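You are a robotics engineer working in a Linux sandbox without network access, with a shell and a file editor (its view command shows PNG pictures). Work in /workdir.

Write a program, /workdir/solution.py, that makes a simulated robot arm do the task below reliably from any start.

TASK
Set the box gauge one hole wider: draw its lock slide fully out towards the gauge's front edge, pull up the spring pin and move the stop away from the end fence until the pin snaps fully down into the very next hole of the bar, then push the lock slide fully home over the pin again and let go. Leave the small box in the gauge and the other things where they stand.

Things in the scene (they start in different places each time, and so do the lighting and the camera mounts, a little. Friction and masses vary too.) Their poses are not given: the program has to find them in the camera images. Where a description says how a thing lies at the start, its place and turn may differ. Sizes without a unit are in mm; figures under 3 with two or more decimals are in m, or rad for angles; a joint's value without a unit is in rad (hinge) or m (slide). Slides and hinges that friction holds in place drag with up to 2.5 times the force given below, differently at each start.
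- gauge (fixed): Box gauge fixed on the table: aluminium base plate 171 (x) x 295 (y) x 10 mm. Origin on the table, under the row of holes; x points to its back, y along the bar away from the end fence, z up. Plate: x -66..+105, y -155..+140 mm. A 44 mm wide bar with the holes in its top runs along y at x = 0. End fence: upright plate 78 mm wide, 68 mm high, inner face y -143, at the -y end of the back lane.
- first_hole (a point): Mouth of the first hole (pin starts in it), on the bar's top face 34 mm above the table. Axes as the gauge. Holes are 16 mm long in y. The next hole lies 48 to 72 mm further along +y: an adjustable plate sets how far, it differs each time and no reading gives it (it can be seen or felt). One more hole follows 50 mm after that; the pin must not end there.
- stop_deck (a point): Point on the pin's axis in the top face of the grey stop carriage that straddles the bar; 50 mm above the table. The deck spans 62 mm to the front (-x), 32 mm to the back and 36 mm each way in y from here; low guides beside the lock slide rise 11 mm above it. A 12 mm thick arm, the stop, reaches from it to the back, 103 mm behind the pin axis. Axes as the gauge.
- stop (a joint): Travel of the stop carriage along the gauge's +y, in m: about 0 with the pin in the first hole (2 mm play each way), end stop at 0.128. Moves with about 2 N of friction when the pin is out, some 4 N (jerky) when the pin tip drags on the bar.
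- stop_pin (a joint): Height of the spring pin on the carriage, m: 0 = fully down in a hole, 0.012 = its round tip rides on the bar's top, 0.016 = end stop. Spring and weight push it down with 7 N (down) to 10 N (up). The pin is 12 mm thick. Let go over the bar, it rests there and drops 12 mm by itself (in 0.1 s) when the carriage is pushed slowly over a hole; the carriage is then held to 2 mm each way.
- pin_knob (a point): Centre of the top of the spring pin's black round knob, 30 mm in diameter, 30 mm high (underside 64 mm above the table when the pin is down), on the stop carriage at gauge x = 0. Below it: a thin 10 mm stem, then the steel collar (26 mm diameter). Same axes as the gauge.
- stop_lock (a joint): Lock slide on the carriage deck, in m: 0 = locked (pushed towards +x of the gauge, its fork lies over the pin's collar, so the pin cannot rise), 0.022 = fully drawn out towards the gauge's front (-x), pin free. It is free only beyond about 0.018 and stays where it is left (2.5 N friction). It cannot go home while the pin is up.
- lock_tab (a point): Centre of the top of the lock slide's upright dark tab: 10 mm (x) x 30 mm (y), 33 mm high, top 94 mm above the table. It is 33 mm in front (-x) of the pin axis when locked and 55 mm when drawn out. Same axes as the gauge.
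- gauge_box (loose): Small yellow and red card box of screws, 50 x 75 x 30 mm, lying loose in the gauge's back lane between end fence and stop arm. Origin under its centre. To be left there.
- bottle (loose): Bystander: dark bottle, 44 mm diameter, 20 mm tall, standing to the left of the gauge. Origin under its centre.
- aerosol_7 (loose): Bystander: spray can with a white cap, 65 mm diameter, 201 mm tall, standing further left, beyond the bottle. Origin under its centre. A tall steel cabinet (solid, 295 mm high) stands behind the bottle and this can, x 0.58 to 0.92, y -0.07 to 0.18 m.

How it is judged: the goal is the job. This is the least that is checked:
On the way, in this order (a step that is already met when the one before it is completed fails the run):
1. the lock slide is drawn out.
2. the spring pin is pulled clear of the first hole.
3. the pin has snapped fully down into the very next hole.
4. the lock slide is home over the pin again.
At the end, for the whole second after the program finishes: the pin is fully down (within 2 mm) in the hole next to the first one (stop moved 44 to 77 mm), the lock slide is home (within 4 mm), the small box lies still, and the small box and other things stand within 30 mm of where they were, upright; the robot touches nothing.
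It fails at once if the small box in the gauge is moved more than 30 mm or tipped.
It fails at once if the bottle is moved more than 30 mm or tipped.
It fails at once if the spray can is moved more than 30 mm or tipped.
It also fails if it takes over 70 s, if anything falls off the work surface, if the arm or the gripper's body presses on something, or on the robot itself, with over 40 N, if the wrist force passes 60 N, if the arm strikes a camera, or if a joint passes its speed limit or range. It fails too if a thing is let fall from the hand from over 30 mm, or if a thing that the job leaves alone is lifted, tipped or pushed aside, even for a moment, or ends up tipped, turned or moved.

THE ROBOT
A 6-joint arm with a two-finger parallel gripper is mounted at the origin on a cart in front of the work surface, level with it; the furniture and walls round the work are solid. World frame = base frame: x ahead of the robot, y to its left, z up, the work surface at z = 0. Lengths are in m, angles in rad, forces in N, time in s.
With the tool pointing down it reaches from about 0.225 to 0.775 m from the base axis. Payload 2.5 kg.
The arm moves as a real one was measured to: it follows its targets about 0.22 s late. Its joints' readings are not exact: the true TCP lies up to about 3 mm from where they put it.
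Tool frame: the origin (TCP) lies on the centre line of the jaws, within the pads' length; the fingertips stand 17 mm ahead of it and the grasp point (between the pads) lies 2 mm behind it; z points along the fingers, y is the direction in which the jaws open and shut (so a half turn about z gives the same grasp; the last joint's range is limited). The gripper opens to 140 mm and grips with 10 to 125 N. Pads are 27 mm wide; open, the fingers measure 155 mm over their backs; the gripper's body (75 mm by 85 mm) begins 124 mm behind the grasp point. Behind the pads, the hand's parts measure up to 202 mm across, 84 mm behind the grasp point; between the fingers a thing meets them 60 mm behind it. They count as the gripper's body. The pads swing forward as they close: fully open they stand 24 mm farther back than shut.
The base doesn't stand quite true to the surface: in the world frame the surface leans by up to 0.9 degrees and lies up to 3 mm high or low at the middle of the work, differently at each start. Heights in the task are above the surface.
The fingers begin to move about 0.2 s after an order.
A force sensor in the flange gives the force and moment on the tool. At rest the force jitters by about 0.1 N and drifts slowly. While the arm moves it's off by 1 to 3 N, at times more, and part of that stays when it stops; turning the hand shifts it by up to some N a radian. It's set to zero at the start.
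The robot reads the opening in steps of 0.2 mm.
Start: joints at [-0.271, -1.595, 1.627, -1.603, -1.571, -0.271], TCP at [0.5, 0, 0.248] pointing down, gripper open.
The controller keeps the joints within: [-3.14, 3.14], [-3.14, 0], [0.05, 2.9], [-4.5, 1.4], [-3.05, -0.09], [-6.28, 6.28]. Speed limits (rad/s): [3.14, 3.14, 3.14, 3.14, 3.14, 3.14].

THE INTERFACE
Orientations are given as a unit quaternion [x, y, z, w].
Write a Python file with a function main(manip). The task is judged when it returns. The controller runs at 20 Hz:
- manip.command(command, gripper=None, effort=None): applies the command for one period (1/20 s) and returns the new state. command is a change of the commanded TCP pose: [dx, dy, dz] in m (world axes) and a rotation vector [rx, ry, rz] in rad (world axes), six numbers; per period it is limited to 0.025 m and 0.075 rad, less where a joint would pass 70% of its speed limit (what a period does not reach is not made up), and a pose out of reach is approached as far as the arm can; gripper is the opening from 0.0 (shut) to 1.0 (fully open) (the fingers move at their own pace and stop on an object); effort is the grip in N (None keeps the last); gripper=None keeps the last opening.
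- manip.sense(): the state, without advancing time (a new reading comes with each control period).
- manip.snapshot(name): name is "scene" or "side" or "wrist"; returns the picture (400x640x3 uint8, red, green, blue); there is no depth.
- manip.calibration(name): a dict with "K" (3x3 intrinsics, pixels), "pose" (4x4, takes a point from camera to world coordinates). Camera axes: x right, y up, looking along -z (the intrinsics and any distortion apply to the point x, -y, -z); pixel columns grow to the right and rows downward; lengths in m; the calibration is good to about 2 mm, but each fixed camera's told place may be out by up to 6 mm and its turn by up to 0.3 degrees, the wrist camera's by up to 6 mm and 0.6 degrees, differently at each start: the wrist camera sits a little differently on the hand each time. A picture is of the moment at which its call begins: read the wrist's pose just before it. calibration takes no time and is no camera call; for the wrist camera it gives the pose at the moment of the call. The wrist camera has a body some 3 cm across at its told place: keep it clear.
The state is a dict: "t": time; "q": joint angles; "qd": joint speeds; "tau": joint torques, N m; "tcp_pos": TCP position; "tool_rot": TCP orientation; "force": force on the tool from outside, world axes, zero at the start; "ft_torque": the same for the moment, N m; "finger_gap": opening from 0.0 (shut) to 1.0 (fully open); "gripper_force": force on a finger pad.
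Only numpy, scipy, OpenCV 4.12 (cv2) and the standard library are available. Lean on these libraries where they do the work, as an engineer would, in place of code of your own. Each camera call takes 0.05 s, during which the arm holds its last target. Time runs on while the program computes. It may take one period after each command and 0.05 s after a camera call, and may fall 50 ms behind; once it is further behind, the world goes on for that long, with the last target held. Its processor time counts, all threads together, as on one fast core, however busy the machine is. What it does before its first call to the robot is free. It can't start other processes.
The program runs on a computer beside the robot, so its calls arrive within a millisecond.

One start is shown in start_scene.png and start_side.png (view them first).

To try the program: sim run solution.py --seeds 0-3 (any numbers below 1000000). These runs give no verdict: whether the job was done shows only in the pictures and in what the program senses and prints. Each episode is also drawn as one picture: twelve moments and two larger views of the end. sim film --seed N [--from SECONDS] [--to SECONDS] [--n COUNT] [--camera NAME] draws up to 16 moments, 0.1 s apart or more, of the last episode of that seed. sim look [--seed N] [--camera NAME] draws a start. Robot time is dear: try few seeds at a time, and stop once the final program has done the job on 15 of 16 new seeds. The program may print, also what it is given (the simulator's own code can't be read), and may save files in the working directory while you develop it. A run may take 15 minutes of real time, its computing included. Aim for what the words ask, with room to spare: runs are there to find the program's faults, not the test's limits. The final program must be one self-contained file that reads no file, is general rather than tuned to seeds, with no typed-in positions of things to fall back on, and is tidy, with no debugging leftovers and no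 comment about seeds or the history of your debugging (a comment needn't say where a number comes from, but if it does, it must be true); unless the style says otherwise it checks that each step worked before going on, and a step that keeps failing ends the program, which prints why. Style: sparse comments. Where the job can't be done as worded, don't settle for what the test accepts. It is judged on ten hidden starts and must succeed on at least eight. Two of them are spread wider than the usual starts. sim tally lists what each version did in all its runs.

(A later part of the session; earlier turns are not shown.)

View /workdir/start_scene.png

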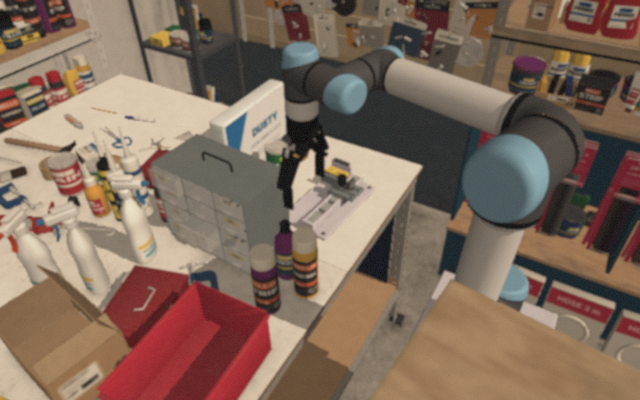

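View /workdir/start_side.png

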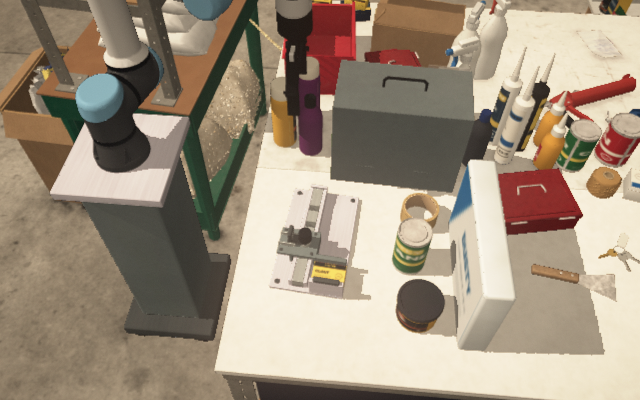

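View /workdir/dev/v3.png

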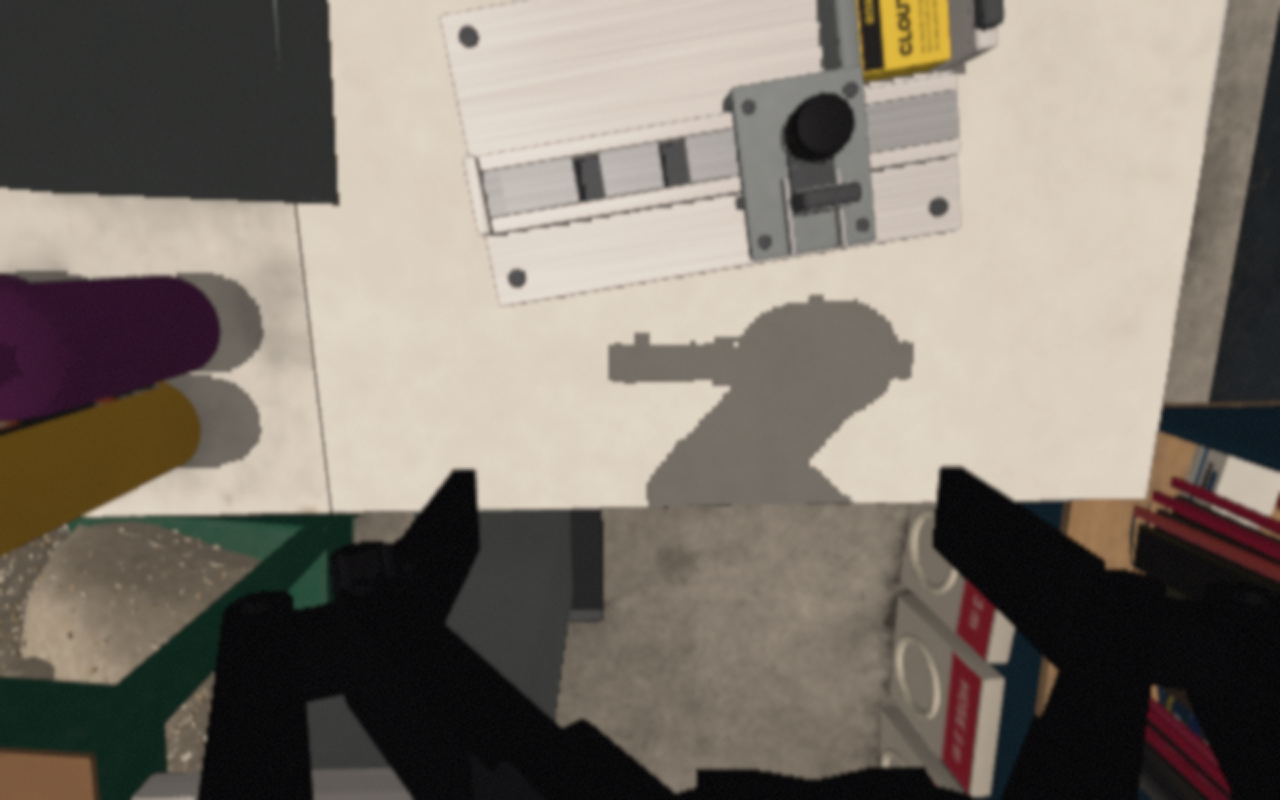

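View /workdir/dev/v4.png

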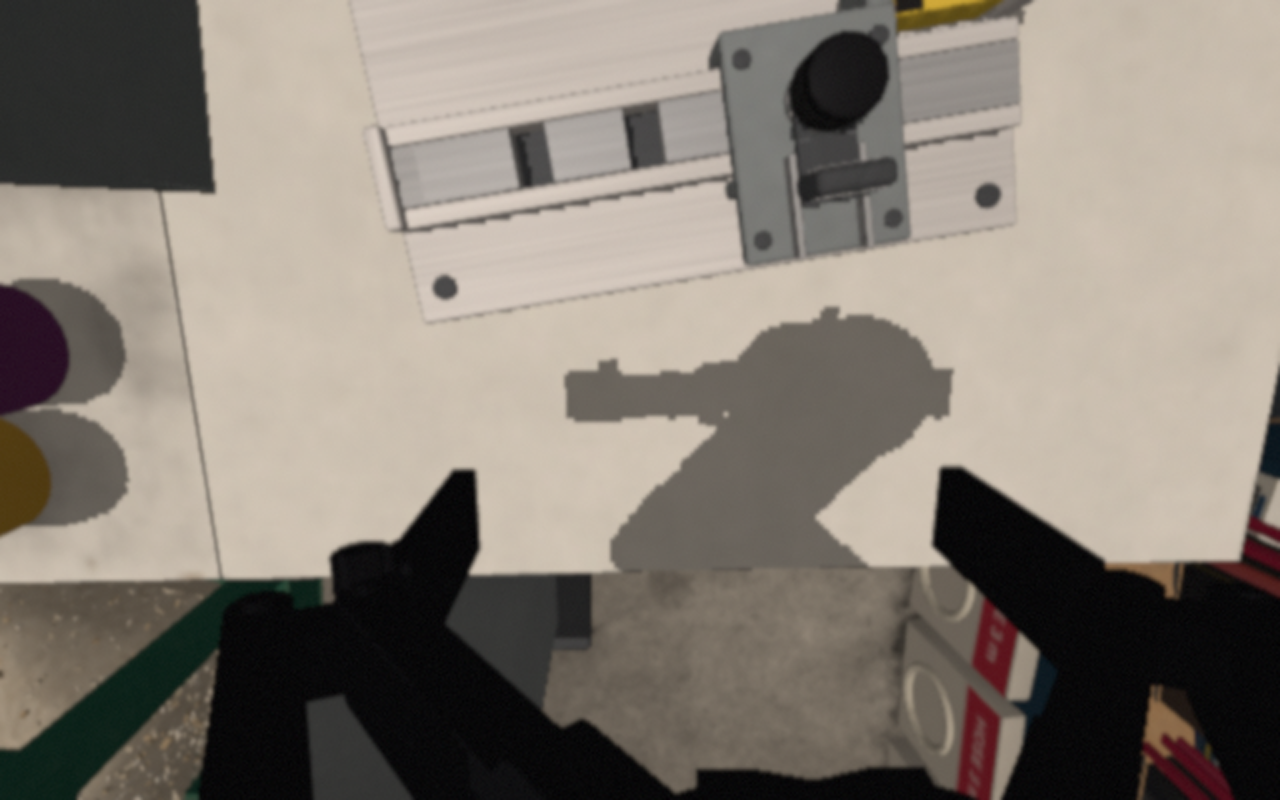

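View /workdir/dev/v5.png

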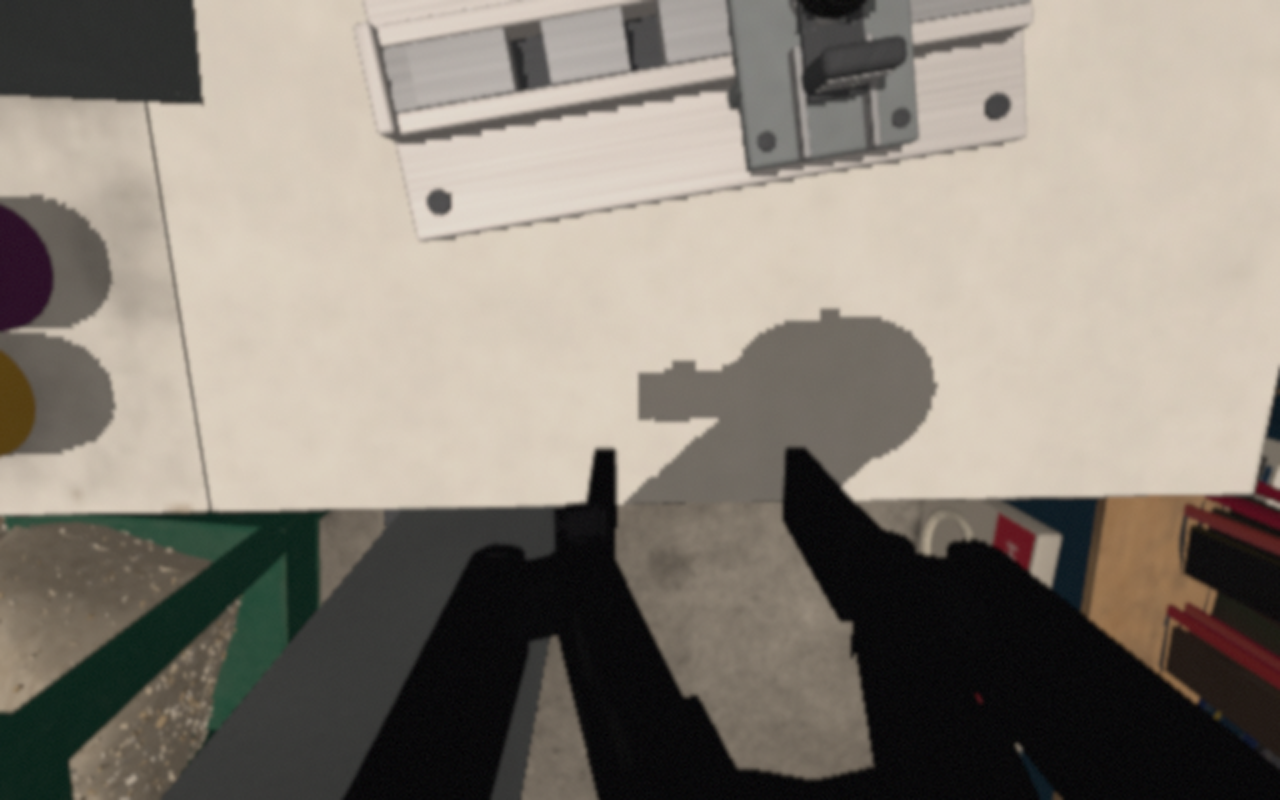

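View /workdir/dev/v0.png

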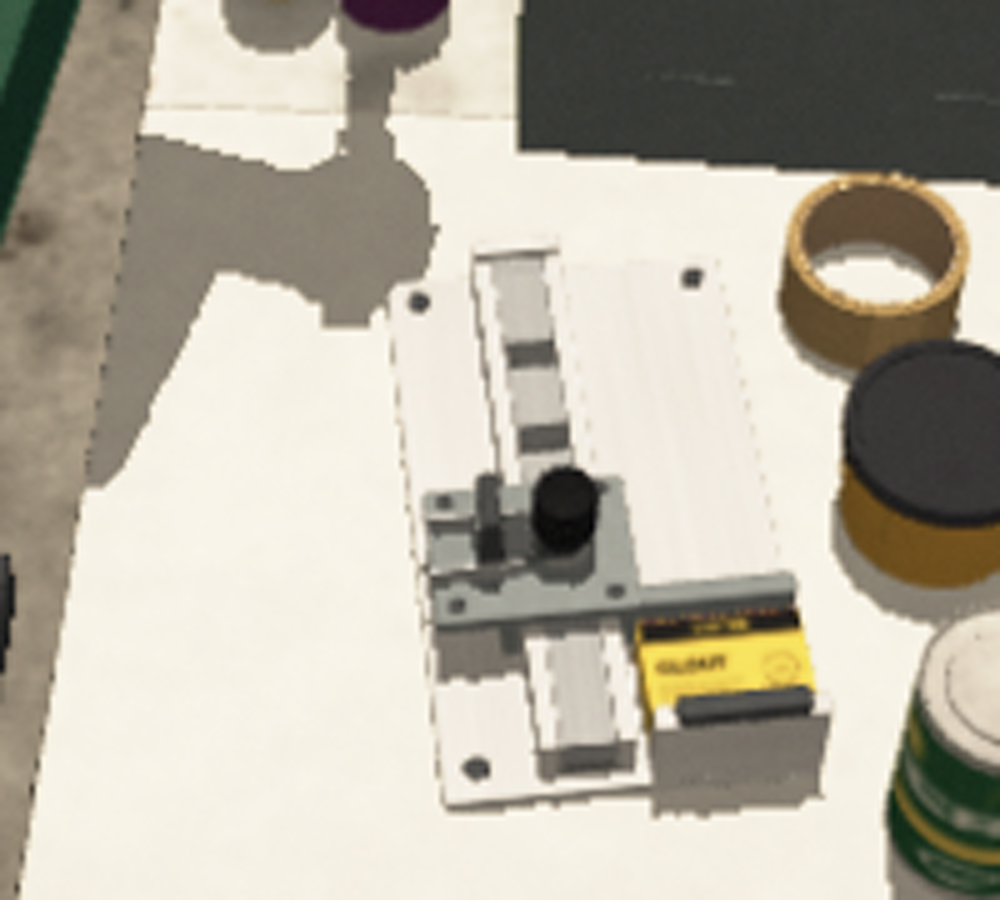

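```bash
cd /workdir; cat > dev/p2.py <<'E'
import numpy as np, cv2, pickle, time, os, glob
from scipy.spatial.transform import Rotation as R
np.set_printoptions(precision=4, suppress=True, linewidth=150)
def main(manip):
    s=manip.sense(); cmd=np.r_[s['tcp_pos'],0,0,0.]
    out=[]
    def snap(n):
        c=manip.calibration(n); st=manip.sense(); im=manip.snapshot(n); out.append((n,c,st,im))
        cv2.imwrite(f'/workdir/dev/d2_{len(out)-1}.png',im[...,::-1])
    def go(p,T,g=None):
        nonlocal cmd
        n=int(T*20); a=cmd.copy()
        for i in range(1,n+1):
            u=i/n; u=u*u*(3-2*u); t=a+(np.array(p)-a)*u
            d=(R.from_rotvec(t[3:])*R.from_rotvec(cmd[3:]).inv()).as_rotvec()
            manip.command(np.r_[(t-cmd)[:3],d],gripper=g); cmd=t
        for i in range(10): s=manip.command(np.zeros(6))
        print(s['t'],s['tcp_pos']-cmd[:3],s['force'],s['finger_gap'])
    go([0.54,-0.28,0.248,0,0,0],1.5); snap('wrist')
    go([0.54,-0.28,0.16,0,0,0.15],0.8,0.4); snap('wrist')
    go([0.54,-0.28,0.16,0,0,-0.8],1.4,0.2); snap('wrist')
    go([0.53,-0.28,0.18,0,0,1.1],2.4,0.0); snap('wrist')
    go([0.50,-0.31,0.135,0,0,0.15],1.4,0.4); snap('wrist')
    go([0.50,-0.28,0.16,0,-0.25,0.0],1.0); snap('wrist')
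    pickle.dump(out,open(f'/workdir/dev/d2.pkl','wb'))
E
sim run dev/p2.py --seeds 0; cd dev; python3 -c "
import cv2,numpy as np
I=[cv2.imread(f'd2_{i}.png') for i in range(6)]
cv2.imwrite('m.png',np.vstack([np.hstack(I[i:i+2]) for i in (0,2,4)]))"
```

View /workdir/dev/m.png

```text
seed 0: ran (13.1 s)
  peaks (forces smoothed over 0.04 s; joint_speed as a share of its limit): {'wrist_N': 0.78, 'joint_speed': 0.37}
  printed:
    2.0 [-0.      0.0003 -0.    ] [ 0.2079  0.5448 -0.3866] 0.9997499999999999
    3.35 [-0.      0.      0.0003] [-1.5636  0.0573  0.4752] 0.3996785714285714
    5.3 [ 0. -0.  0.] [ 5.8118 -3.9982  0.0359] 0.20039285714285712
    8.25 [ 0.  0. -0.] [-9.1051 -3.449  -0.0678] 0.0
    10.2 [0.     0.     0.0001] [-1.5239  0.3813  0.2781] 0.3996785714285714
    11.75 [-0.     -0.0001 -0.0001] [ 0.172  -0.2623  0.0856] 0.3996785714285714
seed 0 drawn, picture: /workdir/pics/film_3_0.png
1 run
```

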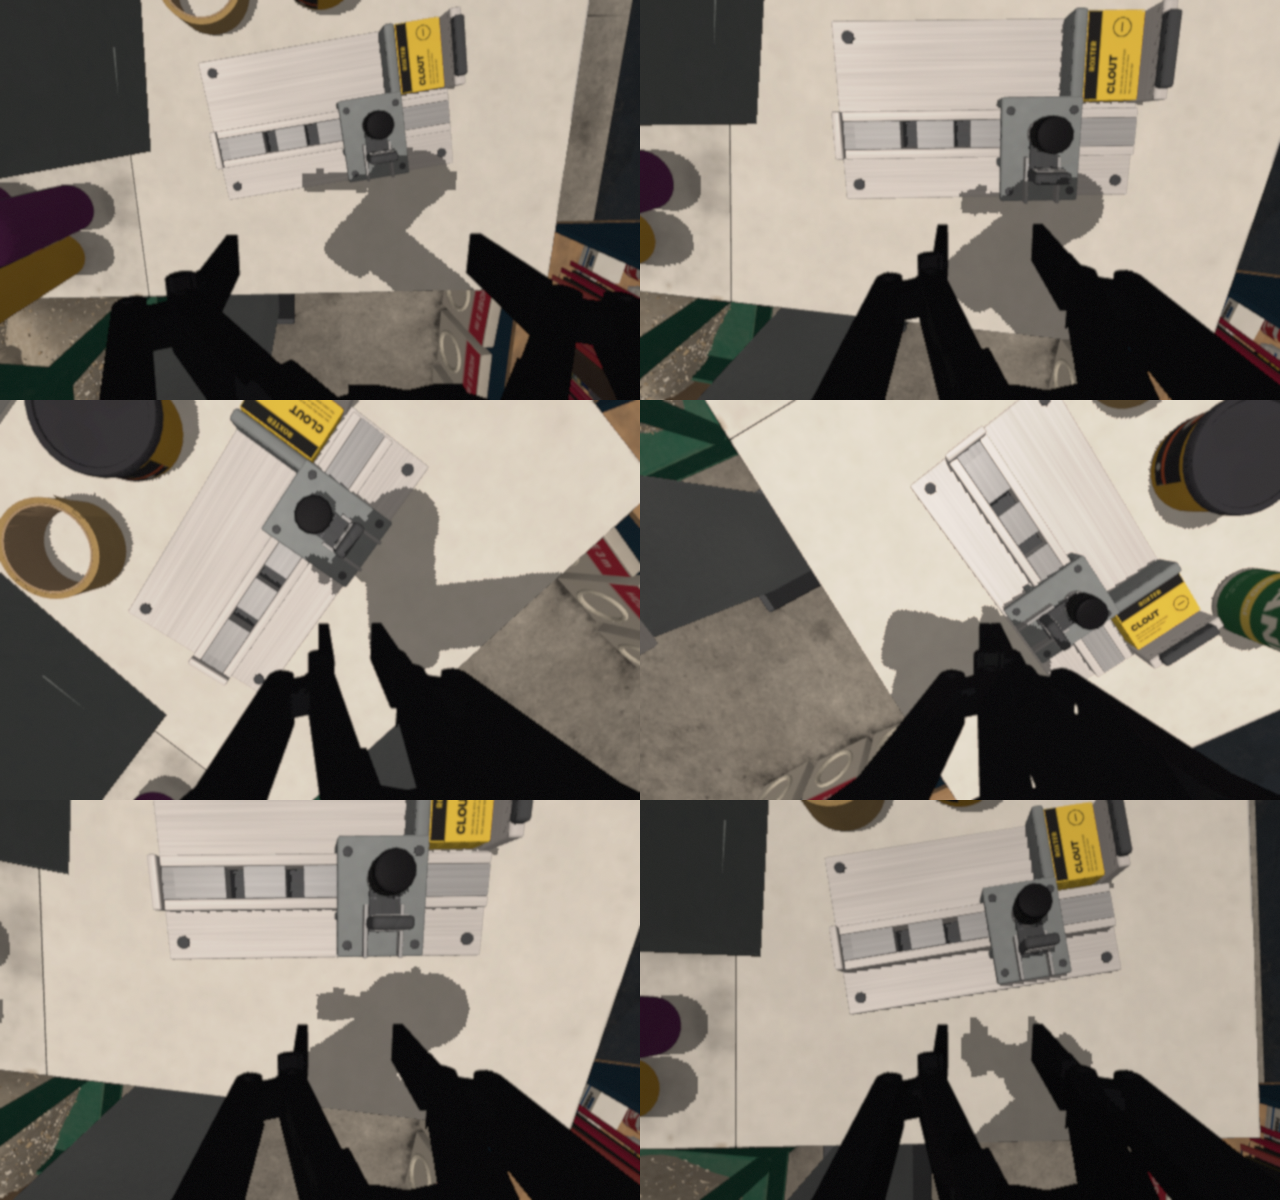

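```bash
cd /workdir/dev; cat > ba.py <<'E'
import numpy as np, cv2, pickle
from scipy.optimize import least_squares
from scipy.spatial.transform import Rotation as R
np.set_printoptions(precision=2, suppress=True, linewidth=150)
D=pickle.load(open('d2.pkl','rb'))+pickle.load(open('d1_0.pkl','rb'))[3:5]
obs=[{0:(212,73),1:(237,186),2:(441,152),3:(346,109),4:(395,102),5:(355,172)},
{0:(207,37),1:(219,184),2:(475,180),3:(371,110),4:(433,109),5:(371,191),6:(430,189)},
{0:(146,208),2:(407,69),3:(276,129),4:(312,75),6:(379,123)},
{1:(290,88),3:(438,168)},
{1:(183,142),2:(467,138),3:(348,51),4:(418,50),5:(347,145),6:(414,144)},
{0:(199,67),1:(220,197),2:(466,157),3:(352,98),5:(363,175),6:(422,166)},
{0:(234,18),1:(258,139),2:(469,103),3:(374,53),5:(382,121),6:(431,112)},
{1:(222,143),2:(493,97),3:(370,29),5:(381,120),6:(446,109)}]
def cen(im,p,r):
    g=cv2.cvtColor(im,cv2.COLOR_RGB2GRAY).astype(float); p=np.array(p,float)
    yy,xx=np.mgrid[:400,:640]
    for _ in range(5):
        d=np.hypot(xx-p[0],yy-p[1]); bg=np.median(g[(d>r)&(d<r+1.5)]); fg=g[d<2].min()
        w=np.clip((bg-g)/(bg-fg)-.3,0,.5)*(d<r); p=np.array([(w*xx).sum(),(w*yy).sum()])/w.sum()
    return p
O=[(v,k,cen(D[v][3],p,9 if k<3 else 6.5)) for v,o in enumerate(obs) for k,p in o.items()]
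def cam(v,m):
    T=np.eye(4); T[:3,:3]=R.from_rotvec(m[3:6]).as_matrix(); T[:3,3]=m[:3]; return D[v][1]['pose']@T
def proj(v,m,X):
    T=cam(v,m); q=(X-T[:3,3])@T[:3,:3]*[1,-1,-1]; K=D[v][1]['K']; n=q[:2]/q[2]; n=n*(1+m[6]*n@n)*(1+m[7]); return n*K[0,0]+K[:2,2]
def back(v,m,p,z):
    T=cam(v,m); K=D[v][1]['K']; d=T[:3,:3]@(np.r_[(np.array(p)-K[:2,2])/K[0,0],1]*[1,-1,-1]); return T[:3,3]+d*(z-T[2,3])/d[2]
X0=np.array([back(1,np.zeros(8),obs[1][k],.01 if k<3 else .05) for k in range(7)])
for w in (1e5,1):
  def f(x): return np.r_[np.concatenate([proj(v,x[:8],x[8:].reshape(-1,3)[k])-p for v,k,p in O]),x[:3]/.01*.2,x[6:8]*w]
  r=least_squares(f,np.r_[np.zeros(8),X0.ravel()]); m=r.x[:8]; X=r.x[8:].reshape(-1,3)
  print('mount',m*1000,'rms',r.fun.std()); print(X*1000)
  ey=X[1]-X[2]; ey/=np.linalg.norm(ey); ex=X[0]-X[1]; print('orth',ex@ey*1000); ex-=ex@ey*ey; ex/=np.linalg.norm(ex); ez=np.cross(ex,ey)
  G=np.c_[ex,ey,ez]; print(G.T*100); print((X-X[1])@G*1000)
  if w>1: pickle.dump((m,X,G),open('ba.pkl','wb'))
m,X,G=pickle.load(open('ba.pkl','rb'))
# top views
rows=[]
for z in (0,0.024,0.040,0.084):
    v=1; xs=np.arange(.18,-.03,-.00025); ys=np.arange(.03,-.30,-.00025)
    P=X[1]+xs[:,None,None]*G[:,0]+ys[None,:,None]*G[:,1]+(z-.001)*G[:,2]
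    T=cam(v,m); q=(P-T[:3,3])@T[:3,:3]*[1,-1,-1]; K=D[v][1]['K']; uv=(q[...,:2]/q[...,2:]*K[0,0]+K[:2,2]).astype('f')
    cv2.imwrite(f'top{int(z*1000)}.png',cv2.remap(D[v][3],uv,None,cv2.INTER_CUBIC)[...,::-1])
E
python3 ba.py
```

```text
mount [ -2.64  -0.08  -1.52   8.85  -7.45 -16.83   0.    -0.  ] rms 0.5564088913541604
[[ 678.99 -136.97   15.32]
 [ 540.56 -157.73   14.02]
 [ 579.54 -417.46   18.06]
 [ 631.41 -293.98   54.14]
 [ 639.82 -348.95   53.61]
 [ 559.78 -304.43   59.89]
 [ 568.69 -359.74   54.08]]
orth -0.038876553101731624
[[ 98.89  14.86   0.93]
 [-14.84  98.88  -1.54]
 [ -1.15   1.39  99.98]]
[[ 139.98   -0.04   -0.  ]
 [   0.      0.      0.  ]
 [  -0.   -262.68    0.  ]
 [  69.97 -148.84   37.18]
 [  70.12 -204.43   35.79]
 [  -2.36 -148.62   43.61]
 [  -1.82 -204.54   36.94]]
mount [ -2.76  -0.6    0.78  10.31  -7.64 -17.7   24.58   0.11] rms 0.5482768302248296
[[ 679.02 -137.16   15.49]
 [ 540.81 -157.36   14.07]
 [ 579.46 -418.     17.21]
 [ 631.76 -294.17   54.09]
 [ 640.08 -349.37   53.14]
 [ 559.99 -304.61   60.47]
 [ 568.74 -360.11   54.23]]
orth -0.31900009385132017
[[ 98.91  14.68   1.01]
 [-14.67  98.91  -1.19]
 [ -1.18   1.03  99.99]]
[[ 139.69   -0.32    0.  ]
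 [   0.      0.      0.  ]
 [   0.   -263.52   -0.  ]
 [  70.28 -149.15   37.54]
 [  70.4  -204.95   35.92]
 [  -2.17 -149.02   44.65]
 [  -1.73 -205.12   37.74]]
```

```bash
cd /workdir/dev; cat >> ba.py <<'E'
# gauge-frame rectification with grid
def top(v,z,x0,x1,y0,y1,s):
    xs=np.arange(x1,x0,-s); ys=np.arange(y1,y0,-s)
    P=X[1]+(xs[:,None,None]+.050)*G[:,0]+(ys[None,:,None]-.124)*G[:,1]+(z-.011)*G[:,2]
    T=cam(v,m); q=(P-T[:3,3])@T[:3,:3]*[1,-1,-1]; K=D[v][1]['K']; uv=(q[...,:2]/q[...,2:]*K[0,0]+K[:2,2]).astype('f')
    im=cv2.remap(D[v][3],uv,None,cv2.INTER_CUBIC)[...,::-1].copy()
    for a in np.arange(-.2,.2,.01):
        r=int(round((x1-a)/s)); c=int(round((y1-a)/s))
        cv2.line(im,(0,r),(12,r),(0,0,255)); cv2.putText(im,f'{a*1000:.0f}',(14,r+4),0,.35,(0,0,255))
        cv2.line(im,(c,0),(c,12),(0,0,255)); cv2.putText(im,f'{a*1000:.0f}',(c-10,24),0,.35,(0,0,255))
    return im
def ln(im,x0,x1,y0,y1,s,rect):
    a,b,c,d=rect; cv2.rectangle(im,(round((y1-d)/s),round((x1-b)/s)),(round((y1-c)/s),round((x1-a)/s)),(0,255,0)); return im
B=(-.08,.12,-.17,.15,.00025)
cv2.imwrite('t1.png',ln(top(1,.010,*B),*B,(-.066,.105,-.155,.14)))
B=(-.075,.045,-.11,.0,.0002)
cv2.imwrite('t2.png',np.hstack([ln(top(4,.050,*B),*B,(-.062,.032,-.088,-.016)),ln(ln(top(4,.094,*B),*B,(-.038,-.028,-.067,-.037)),*B,(-.015,.015,-.067,-.037))]))
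B=(-.04,.04,-.11,.15,.0002)
cv2.imwrite('t3.png',np.vstack([top(4,.034,*B),top(1,.034,*B)]))
E
python3 ba.py >/dev/null
```

View /workdir/dev/t1.png

View /workdir/dev/t2.png

View /workdir/dev/t3.png

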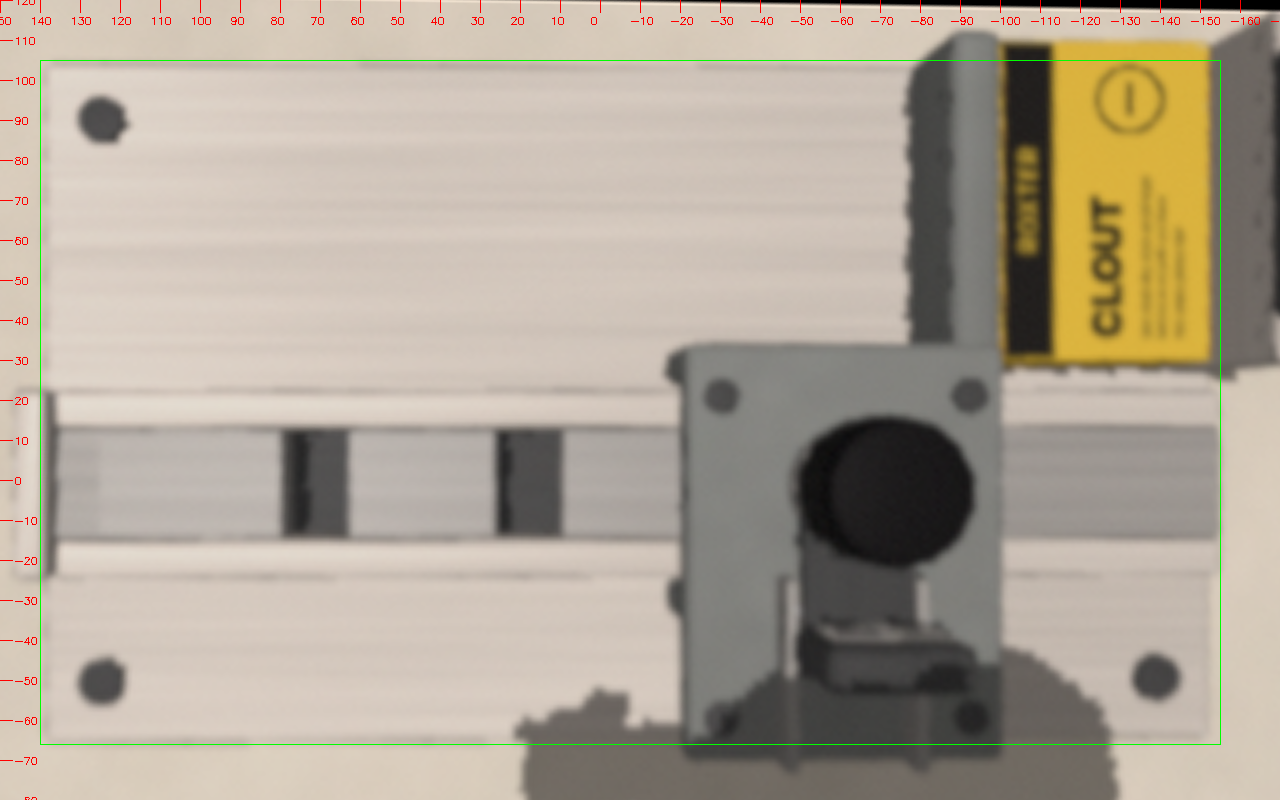

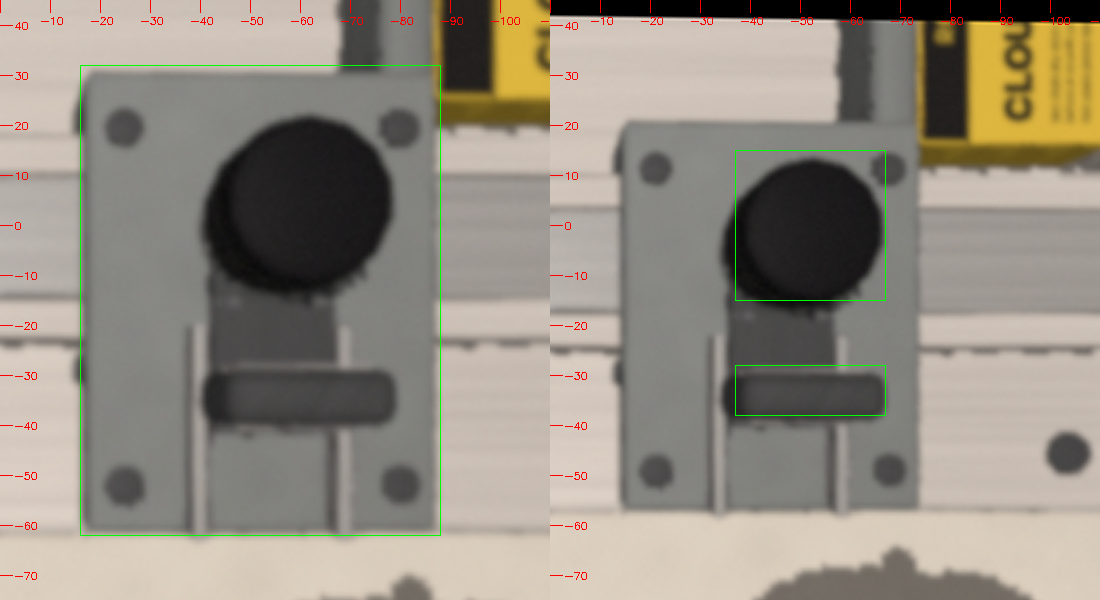

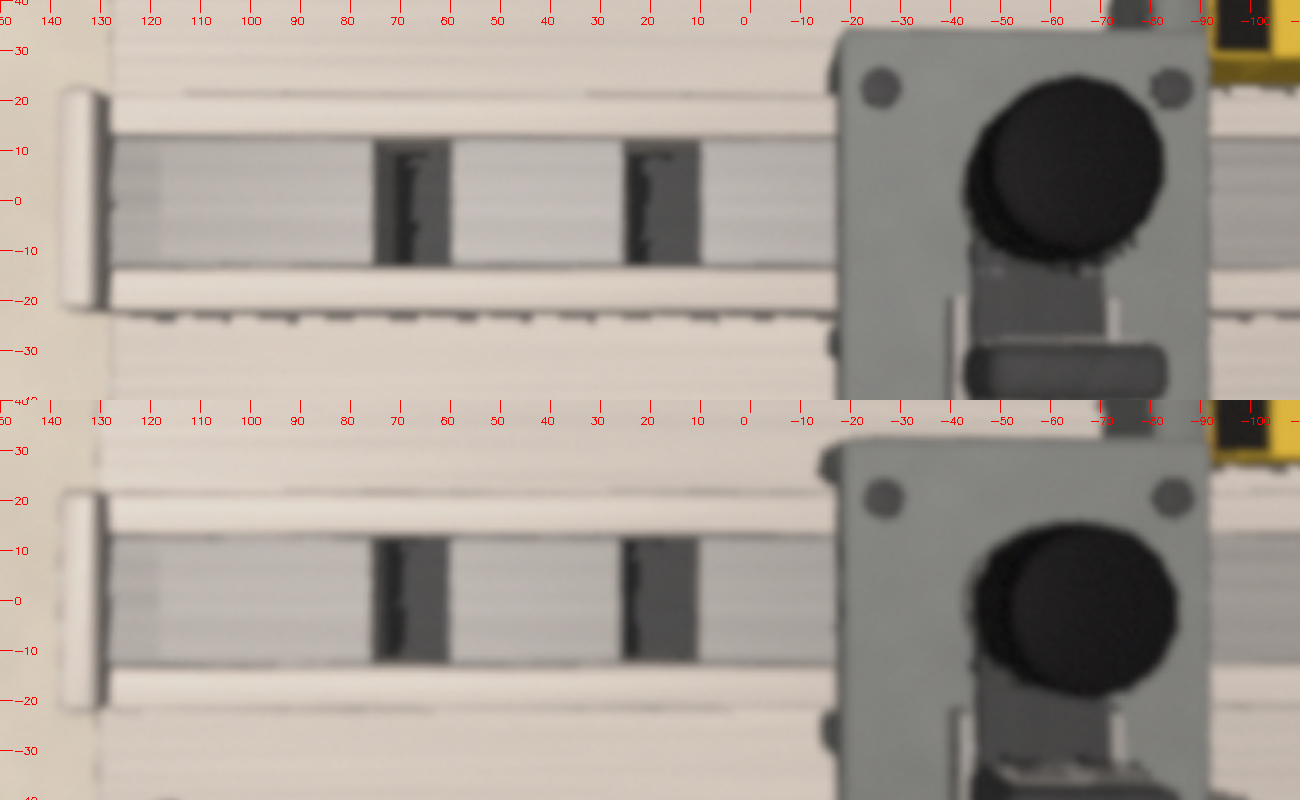

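```bash
cd /workdir; mkdir -p dev/side; cat > dev/p3.py <<'E'
import pickle, zlib
def main(manip):
    c=manip.calibration('side'); im=manip.snapshot('side')
    n='%08x'%zlib.crc32(c['pose'].tobytes()+im.tobytes()); print(n)
    pickle.dump((c,im),open(f'/workdir/dev/side/{n}.pkl','wb'))
E
sim run dev/p3.py --seeds 0-11 | grep -v peaks | tr '\n' ' '; cd dev; python3 -c "
import cv2,numpy as np,glob,pickle,os
F=sorted(glob.glob('side/*.pkl'),key=os.path.getmtime)
I=[cv2.resize(pickle.load(open(f,'rb'))[1][110:350,210:450,::-1],None,fx=1.5,fy=1.5) for f in F]
cv2.imwrite('m.png',np.vstack([np.hstack(I[i:i+4]) for i in (0,4,8)]))"
```

View /workdir/dev/m.png

```text
seed 0: ran (1.35 s)   printed:     f2c6c99b seed 1: ran (1.35 s)   printed:     fe49eb3e seed 2: ran (1.35 s)   printed:     67800e6d seed 3: ran (1.35 s)   printed:     fa0976e6 seed 4: ran (1.35 s)   printed:     a6e4e950 seed 5: ran (1.35 s)   printed:     5ac067f6 seed 6: ran (1.35 s)   printed:     fd30a211 seed 7: ran (1.35 s)   printed:     cc60780e seed 8: ran (1.35 s)   printed:     a9fdb32d seed 9: ran (1.35 s)   printed:     62f93d29 seed 10: ran (1.35 s)   printed:     df3347ad seed 11: ran (1.35 s)   printed:     6a7bd27b 12 run
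```

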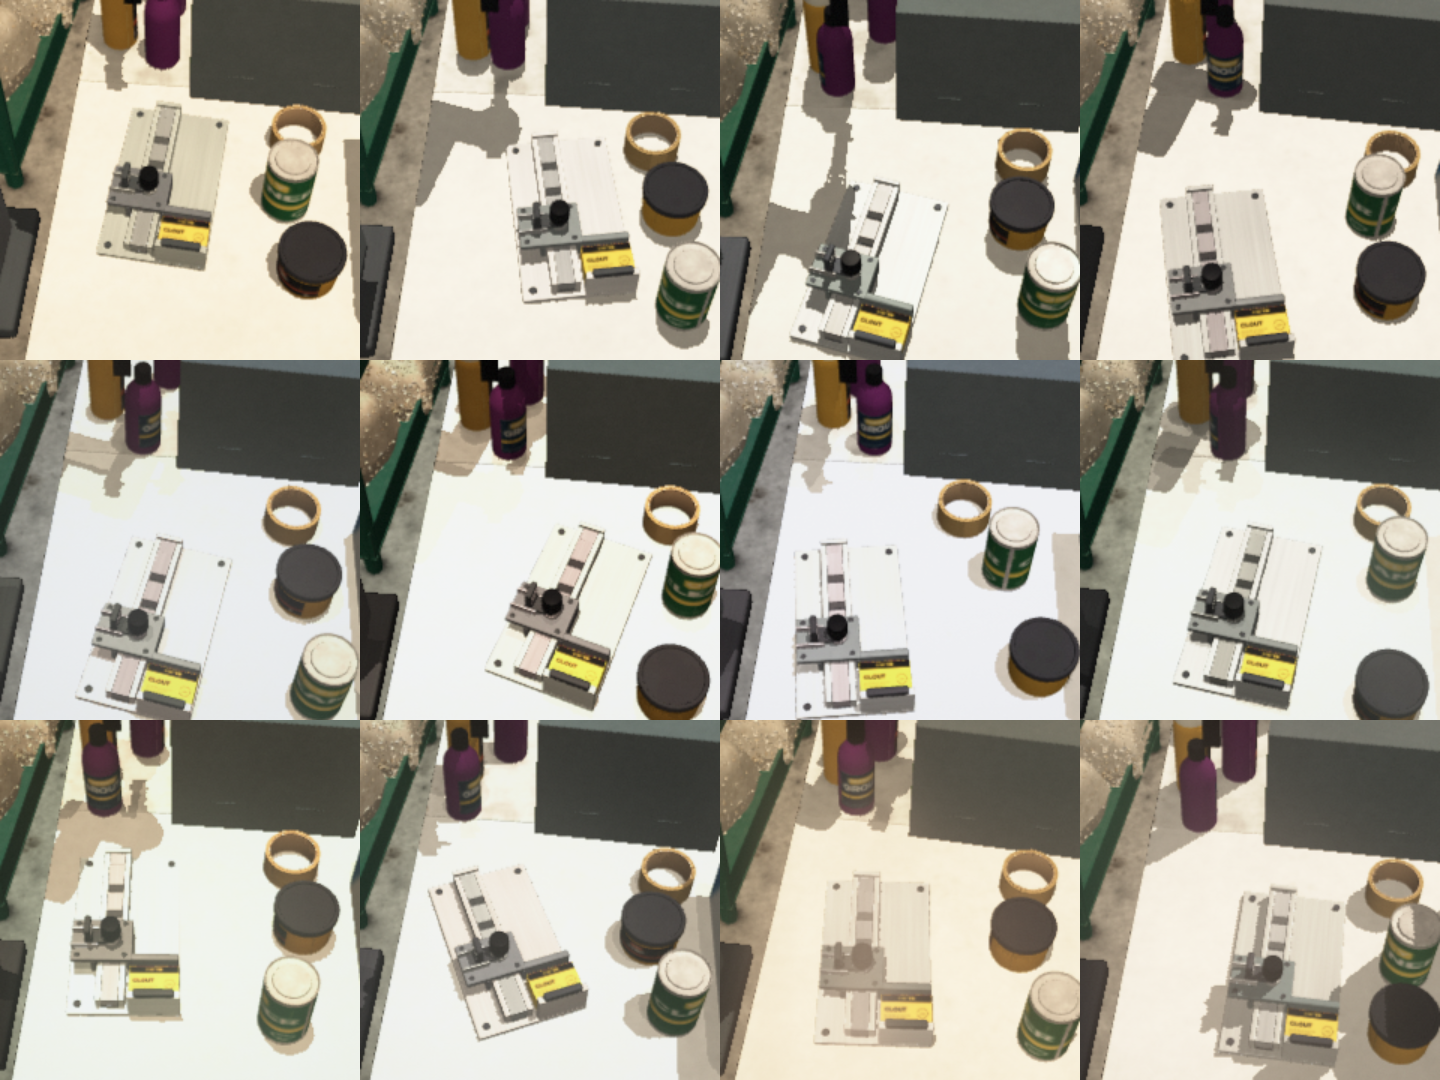

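```bash
cd /workdir; cat > solution.py <<'E'
"""Set the box gauge one hole wider.

The gauge is found by its dark bolt heads: roughly in the side picture, then finely in
several wrist pictures that also fix the wrist camera's mount. Every stroke after that
runs to a hard stop, felt with the force sensor, and is checked by its length.
"""
from collections import namedtuple

import cv2
import numpy as np
from scipy.optimize import least_squares
from scipy.spatial.transform import Rotation

DT = 0.05
TRIES = 3
X, Y, Z = np.eye(3)
TOOL_DOWN = Rotation.from_rotvec([np.pi, 0, 0])

# Gauge frame, in m. The bolts' places and PIN_Y were measured in wrist pictures.
PIN_Y = -0.053
Spot = namedtuple("Spot", "point radius rides")
PLATE_BOLTS = [Spot(np.array([x, y, 0.011]), 0.006, False)
               for x, y in ((0.091, 0.126), (-0.052, 0.126), (-0.052, -0.141))]
DECK_BOLTS = [Spot(np.array([x, PIN_Y + y, 0.051]), 0.004, True)
              for x in (0.021, -0.053) for y in (0.028, -0.028)]
BOLTS = PLATE_BOLTS + DECK_BOLTS
KNOB = Spot(np.array([0.0, PIN_Y, 0.080]), 0.018, True)
BOX_TOP = np.array([0.066, -0.120, 0.040])
PLATE_MIDDLE = np.array([0.020, -0.008, 0.0])


class Failure(Exception):
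    pass


def transform(rot, pos):
    pose = np.eye(4)
    pose[:3, :3], pose[:3, 3] = rot.as_matrix(), pos
    return pose


def apply(pose, points):
    return points @ pose[:3, :3].T + pose[:3, 3]


def turn(yaw):
    return Rotation.from_rotvec(yaw * Z)


# ---------------------------------------------------------------- vision

class View:
    def __init__(self, image, calibration):
        self.K, self.pose = np.array(calibration["K"]), np.array(calibration["pose"])
        rgb = image.astype(np.float32)
        self.grey = cv2.cvtColor(rgb, cv2.COLOR_RGB2GRAY)
        self.yellow = np.clip((rgb[..., :2].min(axis=2) - rgb[..., 2]) / 80, 0, 1)

    @classmethod
    def take(cls, manip, name):
        calibration = manip.calibration(name)
        return cls(manip.snapshot(name), calibration)

    def project(self, points, mount=np.eye(4)):
        q = apply(np.linalg.inv(self.pose @ mount), points) * [1, -1, -1]
        return q[..., :2] / q[..., 2:] * np.diag(self.K)[:2] + self.K[:2, 2]

    def rectify(self, channel, centre, half, step):
        """The channel laid on the level plane through centre; rows run along x, columns along y."""
        n = 2 * half + 1
        corners = np.float32([[0, 0], [n, 0], [n, n], [0, n]])
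        points = centre + np.c_[(corners[:, ::-1] - half) * step, np.zeros(4)]
        warp = cv2.getPerspectiveTransform(corners, np.float32(self.project(points)))
        return cv2.warpPerspective(channel, warp, (n, n), borderMode=cv2.BORDER_REPLICATE,
                                   flags=cv2.INTER_LINEAR | cv2.WARP_INVERSE_MAP)

    def spot_map(self, radius, centre, half, step):
        """Likeness (up to 1) to a dark disc at each cell of the rectified picture."""
        r = radius / step
        pad = int(np.ceil(1.6 * r))
        distance = np.hypot(*np.mgrid[-pad:pad + 1, -pad:pad + 1])
        window = np.float32(distance <= 1.6 * r) 
        window /= window.sum()
        disc = np.float32(np.clip((distance - r) / (0.4 * r), -0.5, 0.5))
        disc -= (disc * window).sum()
        disc /= np.sqrt((disc ** 2 * window).sum())
        flat = np.log(self.rectify(self.grey, centre, half + pad, step) + 10)
        flat -= flat.mean()
        variance = cv2.filter2D(flat ** 2, -1, window) - cv2.filter2D(flat, -1, window) ** 2
        likeness = cv2.filter2D(flat, -1, disc * window) / np.sqrt(variance + 0.025 ** 2)
        return likeness[pad:-pad, pad:-pad]


def best_placement(layers, half, step, yaws):
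    """Slide and turn a pattern over its (gauge point, map) layers: score, offset and yaw."""
    best = (-np.inf, None, None)
    for yaw in yaws:
        total = 0
        for point, layer in layers:
            i, j = np.rint(turn(yaw).apply(point)[:2] / step).astype(int) + len(layer) // 2 - half
            total = total + layer[i:i + 2 * half + 1, j:j + 2 * half + 1]
        cell = np.unravel_index(total.argmax(), total.shape)
        if total[cell] > best[0]:
            best = (total[cell], np.r_[(np.array(cell) - half) * step, 0], yaw)
    return best[0] / len(layers), best[1], best[2]


def spot_layers(view, spots, centre, half, step):
    size = half + int(0.17 / step)
    maps = {}
    for point, radius, _ in spots:
        if radius not in maps:
            likeness = view.spot_map(radius, centre + point[2] * Z, size, step)
            maps[radius] = cv2.dilate(np.maximum(likeness, 0) ** 2, np.ones((3, 3)))
    return [(spot.point, maps[spot.radius]) for spot in spots]


def search_table(view):
    """Rough place and yaw of the gauge anywhere in front of the arm."""
    centre, half, step = np.array([0.5, 0.0, 0.0]), 240, 0.0025
    layers = spot_layers(view, BOLTS + [KNOB], centre, half, step)
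    yellow = view.rectify(view.yellow, centre + BOX_TOP[2] * Z, len(layers[0][1]) // 2, step)
    layers.append((BOX_TOP, cv2.blur(yellow, (9, 9))))
    score, offset, yaw = best_placement(layers, half, step, np.radians(np.arange(-60, 61, 1.5)))
    return score, centre + offset, yaw


def find_bolts(view, origin, yaw, travel=0.0):
    """(bolt, pixel) for each bolt head seen clearly near a rough gauge pose."""
    half, step = 18, 0.002
    moved = [b._replace(point=b.point + b.rides * travel * Y) for b in BOLTS]
    layers = spot_layers(view, moved, origin, half, step)
    _, offset, yaw = best_placement(layers, half, step, yaw + np.radians(np.arange(-5, 5.1, 0.5)))
    half, step = 20, 0.00025
    found = []
    for bolt, place in zip(BOLTS, moved):
        guess = origin + offset + turn(yaw).apply(place.point)
        likeness = view.spot_map(bolt.radius, guess, half, step)
        cell = np.array(np.unravel_index(likeness.argmax(), likeness.shape))
        if likeness.max() > 0.85 and np.abs(cell - half).max() < half:
            found.append((bolt, view.project(guess + np.r_[(cell - half) * step, 0])))
    return found
E
cat > dev/t1.py <<'E'
import sys; sys.path.insert(0,'/workdir')
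from solution import *
import glob,pickle,os,time
np.set_printoptions(precision=3, suppress=True, linewidth=150)
for f in sorted(glob.glob('/workdir/dev/side/*.pkl'),key=os.path.getmtime):
    c,im=pickle.load(open(f,'rb')); v=View(im,c); t=time.process_time(); s,o,y=search_table(v); t=time.process_time()-t
    u=v.project(o).astype(int); im2=im.copy(); im2[u[1]-55:u[1]+65,u[0]-45:u[0]+65]=200
    print(f[-12:],round(s,2),o,round(np.degrees(y),1),round(t,2),'without gauge',round(search_table(View(im2,c))[0],2))
    if 'f2c6' in f: o0,y0=o,y
D=pickle.load(open('/workdir/dev/d2.pkl','rb'))
for n,c,s,im in D:
    v=View(im,c); t=time.process_time(); F=find_bolts(v,o0,y0); print(round(time.process_time()-t,3),[p.round(1) for b,p in F])
E
python3 dev/t1.py
```

```text
fe49eb3e.pkl 0.67 [ 0.545 -0.233  0.   ] -6.0 0.32 without gauge 0.29
f2c6c99b.pkl 0.73 [ 0.603 -0.27   0.   ] 9.0 0.31 without gauge 0.29
67800e6d.pkl 0.62 [ 0.552 -0.338  0.   ] -12.0 0.28 without gauge 0.28
fa0976e6.pkl 0.69 [ 0.53  -0.383  0.   ] 12.0 0.33 without gauge 0.3
a6e4e950.pkl 0.75 [ 0.557 -0.357  0.   ] -10.5 0.26 without gauge 0.27
5ac067f6.pkl 0.72 [ 0.627 -0.307  0.   ] -18.0 0.22 without gauge 0.31
fd30a211.pkl 0.79 [ 0.505 -0.352  0.   ] 9.0 0.28 without gauge 0.3
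cc60780e.pkl 0.76 [ 0.562 -0.33   0.   ] -9.0 0.22 without gauge 0.27
a9fdb32d.pkl 0.7 [ 0.507 -0.28   0.   ] 3.0 0.24 without gauge 0.28
62f93d29.pkl 0.67 [ 0.525 -0.29   0.   ] 24.0 0.27 without gauge 0.26
df3347ad.pkl 0.68 [ 0.535 -0.29   0.   ] 4.5 0.35 without gauge 0.28
6a7bd27b.pkl 0.71 [ 0.62 -0.3   0.  ] -3.0 0.33 without gauge 0.27
0.041 [array([212.2,  73. ]), array([237., 186.]), array([345.8, 110.6]), array([395. , 102.1]), array([402.1, 165.4])]
0.036 [array([207.5,  36.9]), array([218.9, 183.8]), array([474.5, 179.6]), array([370.5, 110.3]), array([433.8, 109.3]), array([429.2, 190. ])]
0.042 [array([145.4, 208.3]), array([407.3,  69.2]), array([276. , 128.9]), array([312.1,  74.3]), array([341.9, 175.1]), array([378.8, 123.5])]
0.043 [array([289.8,  88.1]), array([437.6, 168.5]), array([375.9, 211.2]), array([406.5, 253.1])]
0.035 [array([183.2, 141.9]), array([466.5, 138.3]), array([347.5,  51. ]), array([418.9,  50.2]), array([346.7, 145. ]), array([414.3, 143.8])]
0.04 [array([199.3,  67.3]), array([220.3, 197.1]), array([466.2, 156.8]), array([351.8,  97.8]), array([364.4, 172.4]), array([422.4, 162.5])]
```

```bash
cd /workdir; cat >> solution.py <<'E'


def fit_gauge(sightings, origin, yaw):
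    """Fit gauge pose, camera mount error and stop travel to (view, bolt, pixel) sightings."""
    start = np.r_[origin, 0, 0, yaw, np.zeros(7)]
    spread = np.r_[0.05, 0.05, 0.003, 0.01, 0.01, 0.2, [0.004] * 3, [0.007] * 3, 0.002]

    def unpack(p):
        return (transform(Rotation.from_euler("xyz", p[3:6]), p[:3]),
                transform(Rotation.from_rotvec(p[9:12]), p[6:9]), p[12])

    def misses(p):
        gauge, mount, travel = unpack(p)
        return np.array([view.project(apply(gauge, bolt.point + bolt.rides * travel * Y), mount) - pixel
                         for view, bolt, pixel in sightings])

    def residuals(p):
        return np.r_[misses(p).ravel() / 0.4, (p - start) / spread]

    p = least_squares(residuals, start, x_scale=spread, loss="soft_l1").x
    p = least_squares(residuals, p, x_scale=spread, loss="cauchy", f_scale=2).x
    return *unpack(p), np.linalg.norm(misses(p), axis=1) < 1.5


# ---------------------------------------------------------------- motion

class Arm:
    def __init__(self, manip):
        self.manip = manip
        self.state = manip.sense()
        self.target = self.pos.copy()
        self.rot = Rotation.from_quat(self.state["tool_rot"])
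        self.bias = np.zeros(3)

    @property
    def pos(self):
        return np.array(self.state["tcp_pos"])

    @property
    def force(self):
        return self.state["force"] - self.bias

    @property
    def gap(self):
        return self.state["finger_gap"] * FULL_GAP

    def step(self, shift=np.zeros(3), spin=np.zeros(3), **jaws):
        self.state = self.manip.command(np.r_[shift, spin], **jaws)
        self.target = self.target + shift
        self.rot = Rotation.from_rotvec(spin) * self.rot

    def wait(self, seconds):
        for _ in range(round(seconds / DT)):
            self.step()

    def move(self, pos, rot=None, speed=0.25, guard=None, settle=0.45):
        shift = pos - self.target
        spin = np.zeros(3) if rot is None else (rot * self.rot.inv()).as_rotvec()
        seconds = max(1.6 * np.linalg.norm(shift) / speed, 1.6 * np.linalg.norm(spin) / 1.2, 0.4)
        progress = 0.5 - 0.5 * np.cos(np.linspace(0, np.pi, int(seconds / DT) + 2))
        for part in np.r_[np.diff(progress), np.zeros(round(settle / DT))]:
            self.step(part * shift, part * spin)
            if guard and np.linalg.norm(self.force) > guard:
                return False
        return True

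    def tare(self):
        readings = []
        for _ in range(3):
            self.step()
            readings.append(self.state["force"])
        self.bias = np.mean(readings, axis=0)

    def set_jaws(self, gap, yield_along=np.zeros(3)):
        """Open or close, giving way to the force along one axis, until the fingers stop."""
        self.step(gripper=gap / FULL_GAP, effort=GRIP)
        gaps = []
        while len(gaps) < 50 and (len(gaps) < 9 or np.ptp(gaps[-4:]) > 0.0003):
            self.step(self.give(yield_along))
            gaps.append(self.gap)

    def give(self, axis):
        force = self.force @ axis
        return axis * np.clip(COMPLIANCE * (force - np.clip(force, -2, 2)), -0.0004, 0.0004)

    def stroke(self, axis, length, speed, limit, yield_along=np.zeros(3)):
        """Go along axis until something resists with the limit force: (distance, blocked)."""
        start = self.pos
        for _ in range(int((length / speed + 0.4) / DT)):
            left = length - (self.target - start) @ axis
            self.step(axis * min(speed * DT, left) + self.give(yield_along))
            if -self.force @ axis > limit:
                reached = (self.pos - start) @ axis
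                self.step(axis * ((self.pos - self.target) @ axis))
                return reached, True
        return (self.pos - start) @ axis, False


FULL_GAP = 0.140
GRIP = 40
COMPLIANCE = 2e-5
OPEN_GAP = 0.056
GRIP_Z = 0.091
CLEAR_Z = 0.128


def survey(arm):
    score, origin, yaw = search_table(View.take(arm.manip, "side"))
    print('side',score,origin,yaw)
    lens = arm.rot.inv().apply(arm.manip.calibration("wrist")["pose"][:3, 3] - arm.pos)
    arm.step(gripper=OPEN_GAP / FULL_GAP)
    arm.move(np.array([arm.pos[0], origin[1], 0.26]), settle=0)
    sightings = []
    for twist, height, back in ((-0.5, 0.25, 0), (0.5, 0.25, 0), (0, 0.17, 0.01), (0, 0.14, 0.04)):
        rot = turn(yaw + twist) * TOOL_DOWN
        pos = origin + turn(yaw).apply(PLATE_MIDDLE - back * X) - rot.apply(lens)
        arm.move(np.r_[pos[:2], height], rot, settle=0.6)
        view = View.take(arm.manip, "wrist")
        sightings += [(view, *found) for found in find_bolts(view, origin, yaw)]
    gauge, mount, travel, good = fit_gauge(sightings, origin, yaw)
    print(gauge[:3,3], Rotation.from_matrix(gauge[:3,:3]).as_euler('xyz',degrees=True), mount[:3,3], travel, good.sum(), len(good))
    return gauge, mount, travel


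def main(manip):
    arm = Arm(manip)
    gauge, mount, travel = survey(arm)
    gx, gy, gz = gauge[:3, :3].T
    rot = Rotation.from_matrix(gauge[:3, :3]) * TOOL_DOWN
    def grasp(x, travel):
        arm.move(apply(gauge, np.array([x, PIN_Y + travel, CLEAR_Z])), rot, settle=0.3)
        arm.tare()
        print('down', arm.move(apply(gauge, np.array([x, PIN_Y + travel, GRIP_Z])), speed=0.08, guard=10))
        arm.tare()
        p=arm.pos
        arm.set_jaws(0, gy)
        print('grasp', arm.state['t'], arm.gap, arm.force, arm.pos-p)
    def release():
        arm.set_jaws(OPEN_GAP)
        arm.move(arm.target + (CLEAR_Z - GRIP_Z) * gz, settle=0)
    grasp(-0.035, travel)
    print('out', arm.stroke(-gx, 0.026, 0.01, 15, gy)); arm.wait(0.5)
    release()
    grasp(0, travel)
    print('up', arm.stroke(gz, 0.018, 0.01, 18, gy)); arm.wait(0.5)
    print('carry', arm.stroke(gy, 0.030, 0.02, 15, gx))
    print('lower', arm.stroke(-gz, 0.003, 0.01, 10, gx))
    release()
    grasp(-0.057, travel + 0.030)
    print('feel', arm.stroke(gy, 0.048, 0.01, 18, gz)); arm.wait(0.5)
    print('back', arm.stroke(-gy, 0.002, 0.01, 15, gz))
    print('home', arm.stroke(gx, 0.027, 0.01, 15, gy)); arm.wait(0.5)
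    release()
    arm.wait(0.5)
    View.take(manip,'wrist')
E
cat > dev/mk.sh <<'E'
#!/bin/bash
# builds dev/run.py = solution + logging wrapper
cd /workdir; mkdir -p dev/log; cat ${1:-solution.py} > dev/run.py; cat >> dev/run.py <<'F'

_main = main
def main(manip):
    import pickle, zlib
    np.set_printoptions(precision=4, suppress=True, linewidth=150)
    class W:
        S=[]; I=[]
        def command(s,c,**k):
            st=manip.command(c,**k); s.S.append((np.array(c),k,st)); return st
        def sense(s): return manip.sense()
        def calibration(s,n): return manip.calibration(n)
        def snapshot(s,n):
            c=manip.calibration(n); st=manip.sense(); im=manip.snapshot(n); s.I.append((n,c,st,im)); return im
    w=W()
    try: _main(w)
    finally:
        n='%08x'%zlib.crc32(w.I[0][1]['pose'].tobytes()+w.I[0][3].tobytes()); print('log',n)
        pickle.dump((w.S,w.I),open(f'/workdir/dev/log/{n}.pkl','wb'))
F
E
chmod +x dev/mk.sh; dev/mk.sh; sim run dev/run.py --seeds 0
```

```text
seed 0: ran (38.21 s, 0.26 s of it while the program computed)
  peaks (forces smoothed over 0.04 s; joint_speed as a share of its limit): {'wrist_N': 24.64, 'joint_speed': 0.37}
  printed:
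    side 0.73026276 [ 0.6025 -0.27    0.    ] 0.15707963267948966
    [ 0.6088 -0.2728 -0.0001] [-0.5461 -1.3007  9.5946] [-0.0022  0.0004  0.0003] 0.00012588927142398362 24 25
    down True
    grasp 10.5083 0.02821 [-1.4673  1.083   3.5678] [0.     0.     0.0002]
    out (np.float64(0.021758848973067988), True)
    down True
    grasp 17.3083 0.027745 [-0.9511 -0.7616  2.5786] [ 0.     -0.0001  0.0002]
    up (np.float64(0.016429520651677437), False)
    carry (np.float64(0.02987486369352555), False)
    lower (np.float64(0.003573348286096246), False)
    down True
    grasp 26.1583 0.02821 [-1.642   1.0843  4.8443] [0.0001 0.0001 0.0002]
    feel (np.float64(0.04436786571734638), True)
    back (np.float64(0.0015320677115273711), False)
    home (np.float64(0.0230584719213277), True)
    log f2c6c99b
seed 0 drawn, picture: /workdir/pics/film_16_0.png
1 run
```

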